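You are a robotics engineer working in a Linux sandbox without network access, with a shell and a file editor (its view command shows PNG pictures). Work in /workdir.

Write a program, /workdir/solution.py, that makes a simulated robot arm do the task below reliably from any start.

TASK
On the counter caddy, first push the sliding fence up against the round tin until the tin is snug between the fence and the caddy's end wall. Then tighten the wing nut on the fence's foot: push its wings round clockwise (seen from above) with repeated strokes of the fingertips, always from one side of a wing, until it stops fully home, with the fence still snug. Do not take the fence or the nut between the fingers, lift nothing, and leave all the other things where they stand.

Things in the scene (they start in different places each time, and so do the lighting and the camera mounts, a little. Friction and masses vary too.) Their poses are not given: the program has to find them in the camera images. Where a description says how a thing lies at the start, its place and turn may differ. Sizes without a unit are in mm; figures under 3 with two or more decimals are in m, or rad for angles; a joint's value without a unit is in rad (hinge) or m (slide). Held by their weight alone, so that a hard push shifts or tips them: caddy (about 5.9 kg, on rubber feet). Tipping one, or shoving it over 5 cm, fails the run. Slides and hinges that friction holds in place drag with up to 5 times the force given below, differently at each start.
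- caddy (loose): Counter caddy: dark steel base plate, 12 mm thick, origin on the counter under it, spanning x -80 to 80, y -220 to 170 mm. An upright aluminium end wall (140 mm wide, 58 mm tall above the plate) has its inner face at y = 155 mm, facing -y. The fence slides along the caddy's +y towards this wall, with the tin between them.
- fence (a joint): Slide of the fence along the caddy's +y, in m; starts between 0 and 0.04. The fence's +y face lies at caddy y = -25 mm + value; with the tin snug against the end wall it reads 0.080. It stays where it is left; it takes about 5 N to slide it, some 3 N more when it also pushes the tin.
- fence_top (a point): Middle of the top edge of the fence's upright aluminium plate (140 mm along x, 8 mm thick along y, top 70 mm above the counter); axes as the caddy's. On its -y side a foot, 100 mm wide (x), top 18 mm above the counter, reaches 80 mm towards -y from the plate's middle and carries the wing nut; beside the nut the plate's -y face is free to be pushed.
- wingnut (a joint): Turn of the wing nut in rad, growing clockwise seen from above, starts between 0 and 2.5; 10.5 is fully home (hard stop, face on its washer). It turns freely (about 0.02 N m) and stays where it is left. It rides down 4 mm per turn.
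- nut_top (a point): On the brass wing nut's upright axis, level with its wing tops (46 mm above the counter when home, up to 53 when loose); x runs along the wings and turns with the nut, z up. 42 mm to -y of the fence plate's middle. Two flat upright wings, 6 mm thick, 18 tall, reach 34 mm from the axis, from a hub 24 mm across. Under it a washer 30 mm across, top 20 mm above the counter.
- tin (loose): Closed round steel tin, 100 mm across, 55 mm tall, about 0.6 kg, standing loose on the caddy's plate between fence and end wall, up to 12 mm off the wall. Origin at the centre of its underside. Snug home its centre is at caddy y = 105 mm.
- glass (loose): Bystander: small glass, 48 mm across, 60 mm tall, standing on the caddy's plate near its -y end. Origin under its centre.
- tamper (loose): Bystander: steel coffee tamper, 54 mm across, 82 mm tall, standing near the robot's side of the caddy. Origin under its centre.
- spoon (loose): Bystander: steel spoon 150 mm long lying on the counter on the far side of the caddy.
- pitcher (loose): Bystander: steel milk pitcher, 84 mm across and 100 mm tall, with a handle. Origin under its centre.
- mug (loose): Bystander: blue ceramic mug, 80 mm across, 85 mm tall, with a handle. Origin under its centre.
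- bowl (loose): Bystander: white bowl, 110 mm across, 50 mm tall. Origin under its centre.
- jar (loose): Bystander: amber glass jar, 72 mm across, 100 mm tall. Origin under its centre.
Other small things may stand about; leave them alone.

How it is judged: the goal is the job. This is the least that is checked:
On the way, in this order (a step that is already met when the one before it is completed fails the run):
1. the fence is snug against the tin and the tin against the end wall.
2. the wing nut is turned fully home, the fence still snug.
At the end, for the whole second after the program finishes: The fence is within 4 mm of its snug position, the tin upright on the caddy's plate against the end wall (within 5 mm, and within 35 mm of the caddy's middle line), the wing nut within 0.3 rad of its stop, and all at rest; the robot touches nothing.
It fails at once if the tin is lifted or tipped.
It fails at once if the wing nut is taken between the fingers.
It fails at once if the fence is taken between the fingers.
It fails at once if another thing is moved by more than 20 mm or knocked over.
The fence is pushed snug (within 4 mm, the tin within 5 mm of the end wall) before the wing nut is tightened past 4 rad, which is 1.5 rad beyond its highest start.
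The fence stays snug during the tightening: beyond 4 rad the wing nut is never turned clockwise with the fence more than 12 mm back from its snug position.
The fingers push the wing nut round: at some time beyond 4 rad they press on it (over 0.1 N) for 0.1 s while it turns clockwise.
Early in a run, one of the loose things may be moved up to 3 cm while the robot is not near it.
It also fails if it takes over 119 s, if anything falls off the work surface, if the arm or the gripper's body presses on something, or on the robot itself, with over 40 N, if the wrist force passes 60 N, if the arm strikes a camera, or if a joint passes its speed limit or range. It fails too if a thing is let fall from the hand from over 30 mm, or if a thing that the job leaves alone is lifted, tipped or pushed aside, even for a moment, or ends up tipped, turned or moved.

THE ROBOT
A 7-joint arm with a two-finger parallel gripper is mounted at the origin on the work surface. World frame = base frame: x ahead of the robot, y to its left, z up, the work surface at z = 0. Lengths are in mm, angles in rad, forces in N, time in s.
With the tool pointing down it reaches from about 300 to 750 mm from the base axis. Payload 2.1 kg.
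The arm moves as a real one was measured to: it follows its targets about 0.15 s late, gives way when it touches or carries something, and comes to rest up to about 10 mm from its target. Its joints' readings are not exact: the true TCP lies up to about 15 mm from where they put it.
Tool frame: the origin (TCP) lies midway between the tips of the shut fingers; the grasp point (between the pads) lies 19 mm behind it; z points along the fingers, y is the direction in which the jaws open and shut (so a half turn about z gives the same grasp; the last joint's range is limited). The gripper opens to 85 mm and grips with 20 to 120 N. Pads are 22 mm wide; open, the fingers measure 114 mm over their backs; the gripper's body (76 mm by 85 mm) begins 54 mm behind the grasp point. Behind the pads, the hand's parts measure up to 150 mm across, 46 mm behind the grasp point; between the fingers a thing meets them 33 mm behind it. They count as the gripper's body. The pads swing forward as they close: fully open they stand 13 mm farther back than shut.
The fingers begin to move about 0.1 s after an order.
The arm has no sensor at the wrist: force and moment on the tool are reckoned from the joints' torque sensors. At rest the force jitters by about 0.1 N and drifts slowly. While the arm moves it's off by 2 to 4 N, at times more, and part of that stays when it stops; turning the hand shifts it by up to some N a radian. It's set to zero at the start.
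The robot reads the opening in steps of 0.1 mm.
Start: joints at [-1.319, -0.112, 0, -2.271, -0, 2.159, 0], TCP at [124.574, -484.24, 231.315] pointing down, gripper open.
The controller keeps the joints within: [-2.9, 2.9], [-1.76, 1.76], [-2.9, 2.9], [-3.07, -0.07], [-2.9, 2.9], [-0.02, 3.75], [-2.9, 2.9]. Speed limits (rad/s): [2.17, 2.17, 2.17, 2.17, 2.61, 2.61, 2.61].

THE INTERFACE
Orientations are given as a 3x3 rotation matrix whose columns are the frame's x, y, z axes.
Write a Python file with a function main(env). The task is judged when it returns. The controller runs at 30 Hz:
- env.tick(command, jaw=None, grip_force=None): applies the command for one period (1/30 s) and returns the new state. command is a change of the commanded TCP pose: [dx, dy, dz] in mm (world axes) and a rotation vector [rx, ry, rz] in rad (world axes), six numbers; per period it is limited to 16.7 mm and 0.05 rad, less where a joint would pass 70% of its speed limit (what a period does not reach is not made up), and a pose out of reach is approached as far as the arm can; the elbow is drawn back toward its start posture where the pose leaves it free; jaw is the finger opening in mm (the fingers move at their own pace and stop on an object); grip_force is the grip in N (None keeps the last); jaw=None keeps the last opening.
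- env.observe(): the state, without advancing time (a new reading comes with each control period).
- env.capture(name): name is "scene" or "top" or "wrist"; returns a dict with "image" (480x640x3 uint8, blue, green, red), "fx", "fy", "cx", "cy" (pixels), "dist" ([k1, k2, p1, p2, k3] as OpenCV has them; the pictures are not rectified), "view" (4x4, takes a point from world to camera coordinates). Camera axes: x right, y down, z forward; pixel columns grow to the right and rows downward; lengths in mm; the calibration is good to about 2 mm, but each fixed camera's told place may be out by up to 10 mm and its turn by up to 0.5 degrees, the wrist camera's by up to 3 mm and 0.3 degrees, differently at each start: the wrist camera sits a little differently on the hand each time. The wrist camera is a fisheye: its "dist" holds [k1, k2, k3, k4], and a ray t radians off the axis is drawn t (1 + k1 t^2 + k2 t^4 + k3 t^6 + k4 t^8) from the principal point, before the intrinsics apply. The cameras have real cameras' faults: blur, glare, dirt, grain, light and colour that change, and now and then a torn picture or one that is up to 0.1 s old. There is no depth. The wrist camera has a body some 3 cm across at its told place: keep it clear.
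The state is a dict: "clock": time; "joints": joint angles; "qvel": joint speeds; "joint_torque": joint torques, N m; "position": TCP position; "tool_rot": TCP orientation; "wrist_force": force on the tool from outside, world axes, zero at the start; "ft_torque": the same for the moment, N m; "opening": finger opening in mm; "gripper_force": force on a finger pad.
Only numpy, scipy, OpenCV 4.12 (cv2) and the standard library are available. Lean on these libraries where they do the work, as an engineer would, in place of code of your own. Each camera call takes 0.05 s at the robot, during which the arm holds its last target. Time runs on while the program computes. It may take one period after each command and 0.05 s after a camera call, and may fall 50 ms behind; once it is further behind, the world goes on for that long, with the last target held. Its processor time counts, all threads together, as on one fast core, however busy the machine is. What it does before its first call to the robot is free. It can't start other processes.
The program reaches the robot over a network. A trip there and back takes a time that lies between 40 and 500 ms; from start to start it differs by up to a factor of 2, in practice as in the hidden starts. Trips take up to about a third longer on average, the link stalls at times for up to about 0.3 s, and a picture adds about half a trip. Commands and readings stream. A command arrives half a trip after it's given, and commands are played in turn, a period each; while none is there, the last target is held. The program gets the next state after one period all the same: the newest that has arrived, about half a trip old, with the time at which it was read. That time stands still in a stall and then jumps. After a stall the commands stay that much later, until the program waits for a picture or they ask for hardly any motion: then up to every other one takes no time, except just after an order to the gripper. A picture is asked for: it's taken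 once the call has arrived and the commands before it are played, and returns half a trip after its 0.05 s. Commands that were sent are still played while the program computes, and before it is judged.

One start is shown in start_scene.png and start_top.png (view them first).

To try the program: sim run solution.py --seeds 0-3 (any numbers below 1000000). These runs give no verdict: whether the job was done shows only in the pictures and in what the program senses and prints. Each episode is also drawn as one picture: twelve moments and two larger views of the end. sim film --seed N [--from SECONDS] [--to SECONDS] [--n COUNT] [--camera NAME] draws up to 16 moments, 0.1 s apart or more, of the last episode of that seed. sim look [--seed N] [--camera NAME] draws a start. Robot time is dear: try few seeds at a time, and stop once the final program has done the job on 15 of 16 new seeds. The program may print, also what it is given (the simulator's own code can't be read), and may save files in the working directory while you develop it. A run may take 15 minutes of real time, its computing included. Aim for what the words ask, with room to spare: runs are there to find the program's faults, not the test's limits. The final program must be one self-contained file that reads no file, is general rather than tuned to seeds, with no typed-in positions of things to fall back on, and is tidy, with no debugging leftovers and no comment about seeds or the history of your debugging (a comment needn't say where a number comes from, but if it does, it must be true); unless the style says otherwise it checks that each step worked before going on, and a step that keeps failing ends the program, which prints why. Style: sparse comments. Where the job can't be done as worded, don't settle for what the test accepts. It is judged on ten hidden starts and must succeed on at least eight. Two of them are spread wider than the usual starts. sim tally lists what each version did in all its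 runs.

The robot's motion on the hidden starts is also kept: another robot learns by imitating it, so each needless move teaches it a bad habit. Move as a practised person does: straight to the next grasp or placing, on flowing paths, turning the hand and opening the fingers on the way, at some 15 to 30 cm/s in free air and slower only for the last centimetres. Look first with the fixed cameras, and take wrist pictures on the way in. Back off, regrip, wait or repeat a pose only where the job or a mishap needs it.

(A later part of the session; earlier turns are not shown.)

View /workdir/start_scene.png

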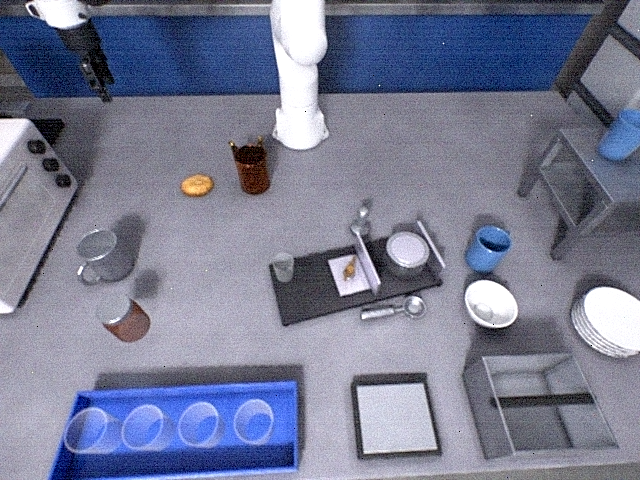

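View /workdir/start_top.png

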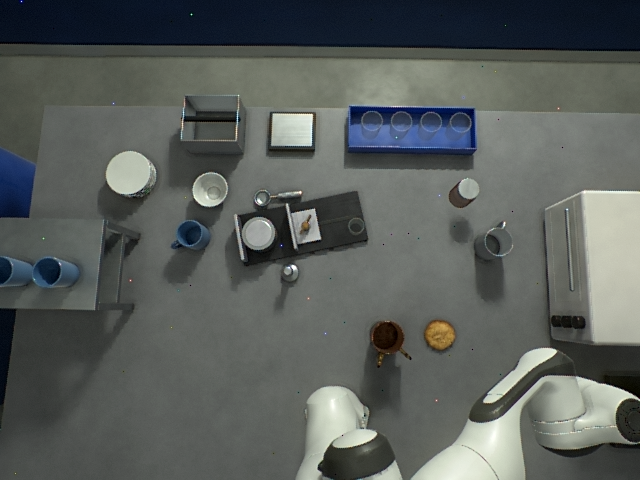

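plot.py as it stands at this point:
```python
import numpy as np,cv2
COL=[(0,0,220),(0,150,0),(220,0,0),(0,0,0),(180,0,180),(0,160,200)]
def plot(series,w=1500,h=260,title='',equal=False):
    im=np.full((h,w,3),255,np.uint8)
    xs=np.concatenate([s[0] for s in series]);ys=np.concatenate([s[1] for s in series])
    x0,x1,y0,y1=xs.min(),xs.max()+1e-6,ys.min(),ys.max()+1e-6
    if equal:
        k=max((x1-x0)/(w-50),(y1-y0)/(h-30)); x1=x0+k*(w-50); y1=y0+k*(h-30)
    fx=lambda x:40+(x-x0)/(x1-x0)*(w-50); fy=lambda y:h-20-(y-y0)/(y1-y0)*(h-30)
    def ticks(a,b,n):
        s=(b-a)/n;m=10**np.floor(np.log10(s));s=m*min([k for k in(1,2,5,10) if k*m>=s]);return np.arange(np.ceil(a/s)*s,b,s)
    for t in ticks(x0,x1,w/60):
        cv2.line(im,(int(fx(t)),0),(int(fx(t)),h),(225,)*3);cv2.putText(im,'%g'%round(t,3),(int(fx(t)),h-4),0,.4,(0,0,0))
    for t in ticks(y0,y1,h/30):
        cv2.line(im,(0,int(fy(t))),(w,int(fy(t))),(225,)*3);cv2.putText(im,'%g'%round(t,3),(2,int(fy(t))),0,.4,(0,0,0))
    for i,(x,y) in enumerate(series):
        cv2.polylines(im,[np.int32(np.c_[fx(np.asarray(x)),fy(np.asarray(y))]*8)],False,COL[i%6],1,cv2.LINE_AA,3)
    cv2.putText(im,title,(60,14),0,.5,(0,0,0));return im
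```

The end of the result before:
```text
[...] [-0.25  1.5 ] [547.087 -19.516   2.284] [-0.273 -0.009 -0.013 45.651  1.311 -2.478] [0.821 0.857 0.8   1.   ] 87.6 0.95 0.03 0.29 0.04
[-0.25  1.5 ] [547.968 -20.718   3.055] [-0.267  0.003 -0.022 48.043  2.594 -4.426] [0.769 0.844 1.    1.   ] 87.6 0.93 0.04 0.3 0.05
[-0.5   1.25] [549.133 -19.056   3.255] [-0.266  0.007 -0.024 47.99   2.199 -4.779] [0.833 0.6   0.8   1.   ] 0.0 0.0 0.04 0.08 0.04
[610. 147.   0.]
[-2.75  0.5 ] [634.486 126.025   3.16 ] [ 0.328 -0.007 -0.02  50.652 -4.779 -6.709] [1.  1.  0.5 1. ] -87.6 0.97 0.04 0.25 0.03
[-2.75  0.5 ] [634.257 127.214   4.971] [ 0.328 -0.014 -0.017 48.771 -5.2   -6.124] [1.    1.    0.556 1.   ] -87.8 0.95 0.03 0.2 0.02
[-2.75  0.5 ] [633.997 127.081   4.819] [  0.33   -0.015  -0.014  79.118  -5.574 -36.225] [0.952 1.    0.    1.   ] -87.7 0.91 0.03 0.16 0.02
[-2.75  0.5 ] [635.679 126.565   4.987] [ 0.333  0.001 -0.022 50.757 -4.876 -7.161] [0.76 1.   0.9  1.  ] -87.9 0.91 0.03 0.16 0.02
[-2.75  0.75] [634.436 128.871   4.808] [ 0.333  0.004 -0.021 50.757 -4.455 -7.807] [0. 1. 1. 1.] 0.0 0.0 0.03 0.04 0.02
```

```bash
cd /workdir; cat > go.sh <<'E'
cat solution.py rec.py > dev.py; sim run dev.py --seeds $1
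E
cat > show.py <<'E'
import sys,pickle
exec(open('solution.py').read());exec(open('ov.py').read())
from plot import plot
def load(n): return pickle.load(open('d/r_%s.pkl'%n,'rb'))
def looks(L):
    ims=[]
    for l in L['looks'][:6]:
        p=Picture(l['shot']);p.view=l['view'];ims.append(overlay(p,l['scene'],l['w'],l['top']))
    while len(ims)<6: ims.append(ims[0]*0)
    return np.vstack([np.hstack(ims[:3]),np.hstack(ims[3:])])
def traces(L):
    k=L['looks'][0]['i'];S=L['steps'][k:];sc=S[-1][0];t=np.arange(len(S))/30
    C=np.array([to_work(sc,to_world(s[0],s[1][:3])) for s in S]);P=np.array([to_work(sc,s[3]['position']) for s in S]);F=np.array([s[3]['wrist_force'] for s in S])@turn_z(sc[YAW])
    B=np.array([s[2] for s in S])@turn_z(sc[YAW]);cl=lambda z:np.minimum(z,85)
    a=np.linspace(0,6.3,60);low=P[:,2]<50
    left=np.vstack([plot([(t,C[:,0]),(t,C[:,1]),(t,cl(C[:,2])),(t,P[:,0]),(t,P[:,1]),(t,cl(P[:,2]))],1360,400),plot([(t,F[:,i]) for i in range(3)],1360,200,'force'),plot([(t,B[:,i]) for i in range(3)],1360,100,'corr')])
    return np.hstack([left,plot([(C[:,0],C[:,1]),(P[:,0],P[:,1]),polar(34,a),polar(12,a),(np.array([-70,70]),np.array([38,38]))],560,700,equal=True)])
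if __name__=='__main__':
    if sys.argv[1]=='t': cv2.imwrite('m.png',np.vstack([traces(load(n)) for n in sys.argv[2:]]))
    elif sys.argv[1]=='l': cv2.imwrite('m.png',np.vstack([looks(load(n)) for n in sys.argv[2:]]))
    else: L=load(sys.argv[1]);cv2.imwrite('m.png',np.vstack([looks(L),traces(L)]))
E
sh go.sh 0-0; python3 show.py 1246
```

View /workdir/m.png

```text
seed 0: ran (27.43 s, 0.29 s of it while the program computed)
  peaks (forces smoothed over 0.04 s; joint_speed as a share of its limit): {'wrist_N': 24.44, 'joint_speed': 0.5}
  printed:
      3.1 loc [551.1 -13.1   4.7] [-0.33  -0.015 -0.014] [50.   6.2 -1. ] [0.84 0.77 0.94 1.  ] w -75.5 b 0.69
    press False past stop 8.2 lead 31.8 force 15.8 [55.8 31.7 46.1]
      9.2 tra [551.6 -12.7   3.6] [-0.325 -0.017 -0.017] [-2.4  6.1  3.6] [0.68 0.44 0.   0.62] w -75.1 b 0.82
     14.4 tra [552.1 -12.7   4.2] [-0.312 -0.021 -0.02 ] [-3.4  6.1  3.6] [0.91 0.63 0.   0.  ] w -48.6 b 0.90
     18.9 tra [552.  -12.7   4.2] [-0.312 -0.022 -0.021] [-3.5  6.1  3.6] [0.85 0.68 0.   0.  ] w -47.5 b 0.90
    press True past stop 6.7 lead 22.8 force 8.1 [-22.7  19.3  39.5]
     25.2 tra [552.1 -11.    4.3] [-0.328 -0.011 -0.021] [-1.   6.8  1.9] [0.83 0.84 0.9  0.85] w -61.7 b 0.74
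    stopped True 10.501944994017208 [-1.033  6.82   1.866]
    d/r_1246.pkl
seed 0 drawn, picture: /workdir/pics/film_14_0.png
1 run
```

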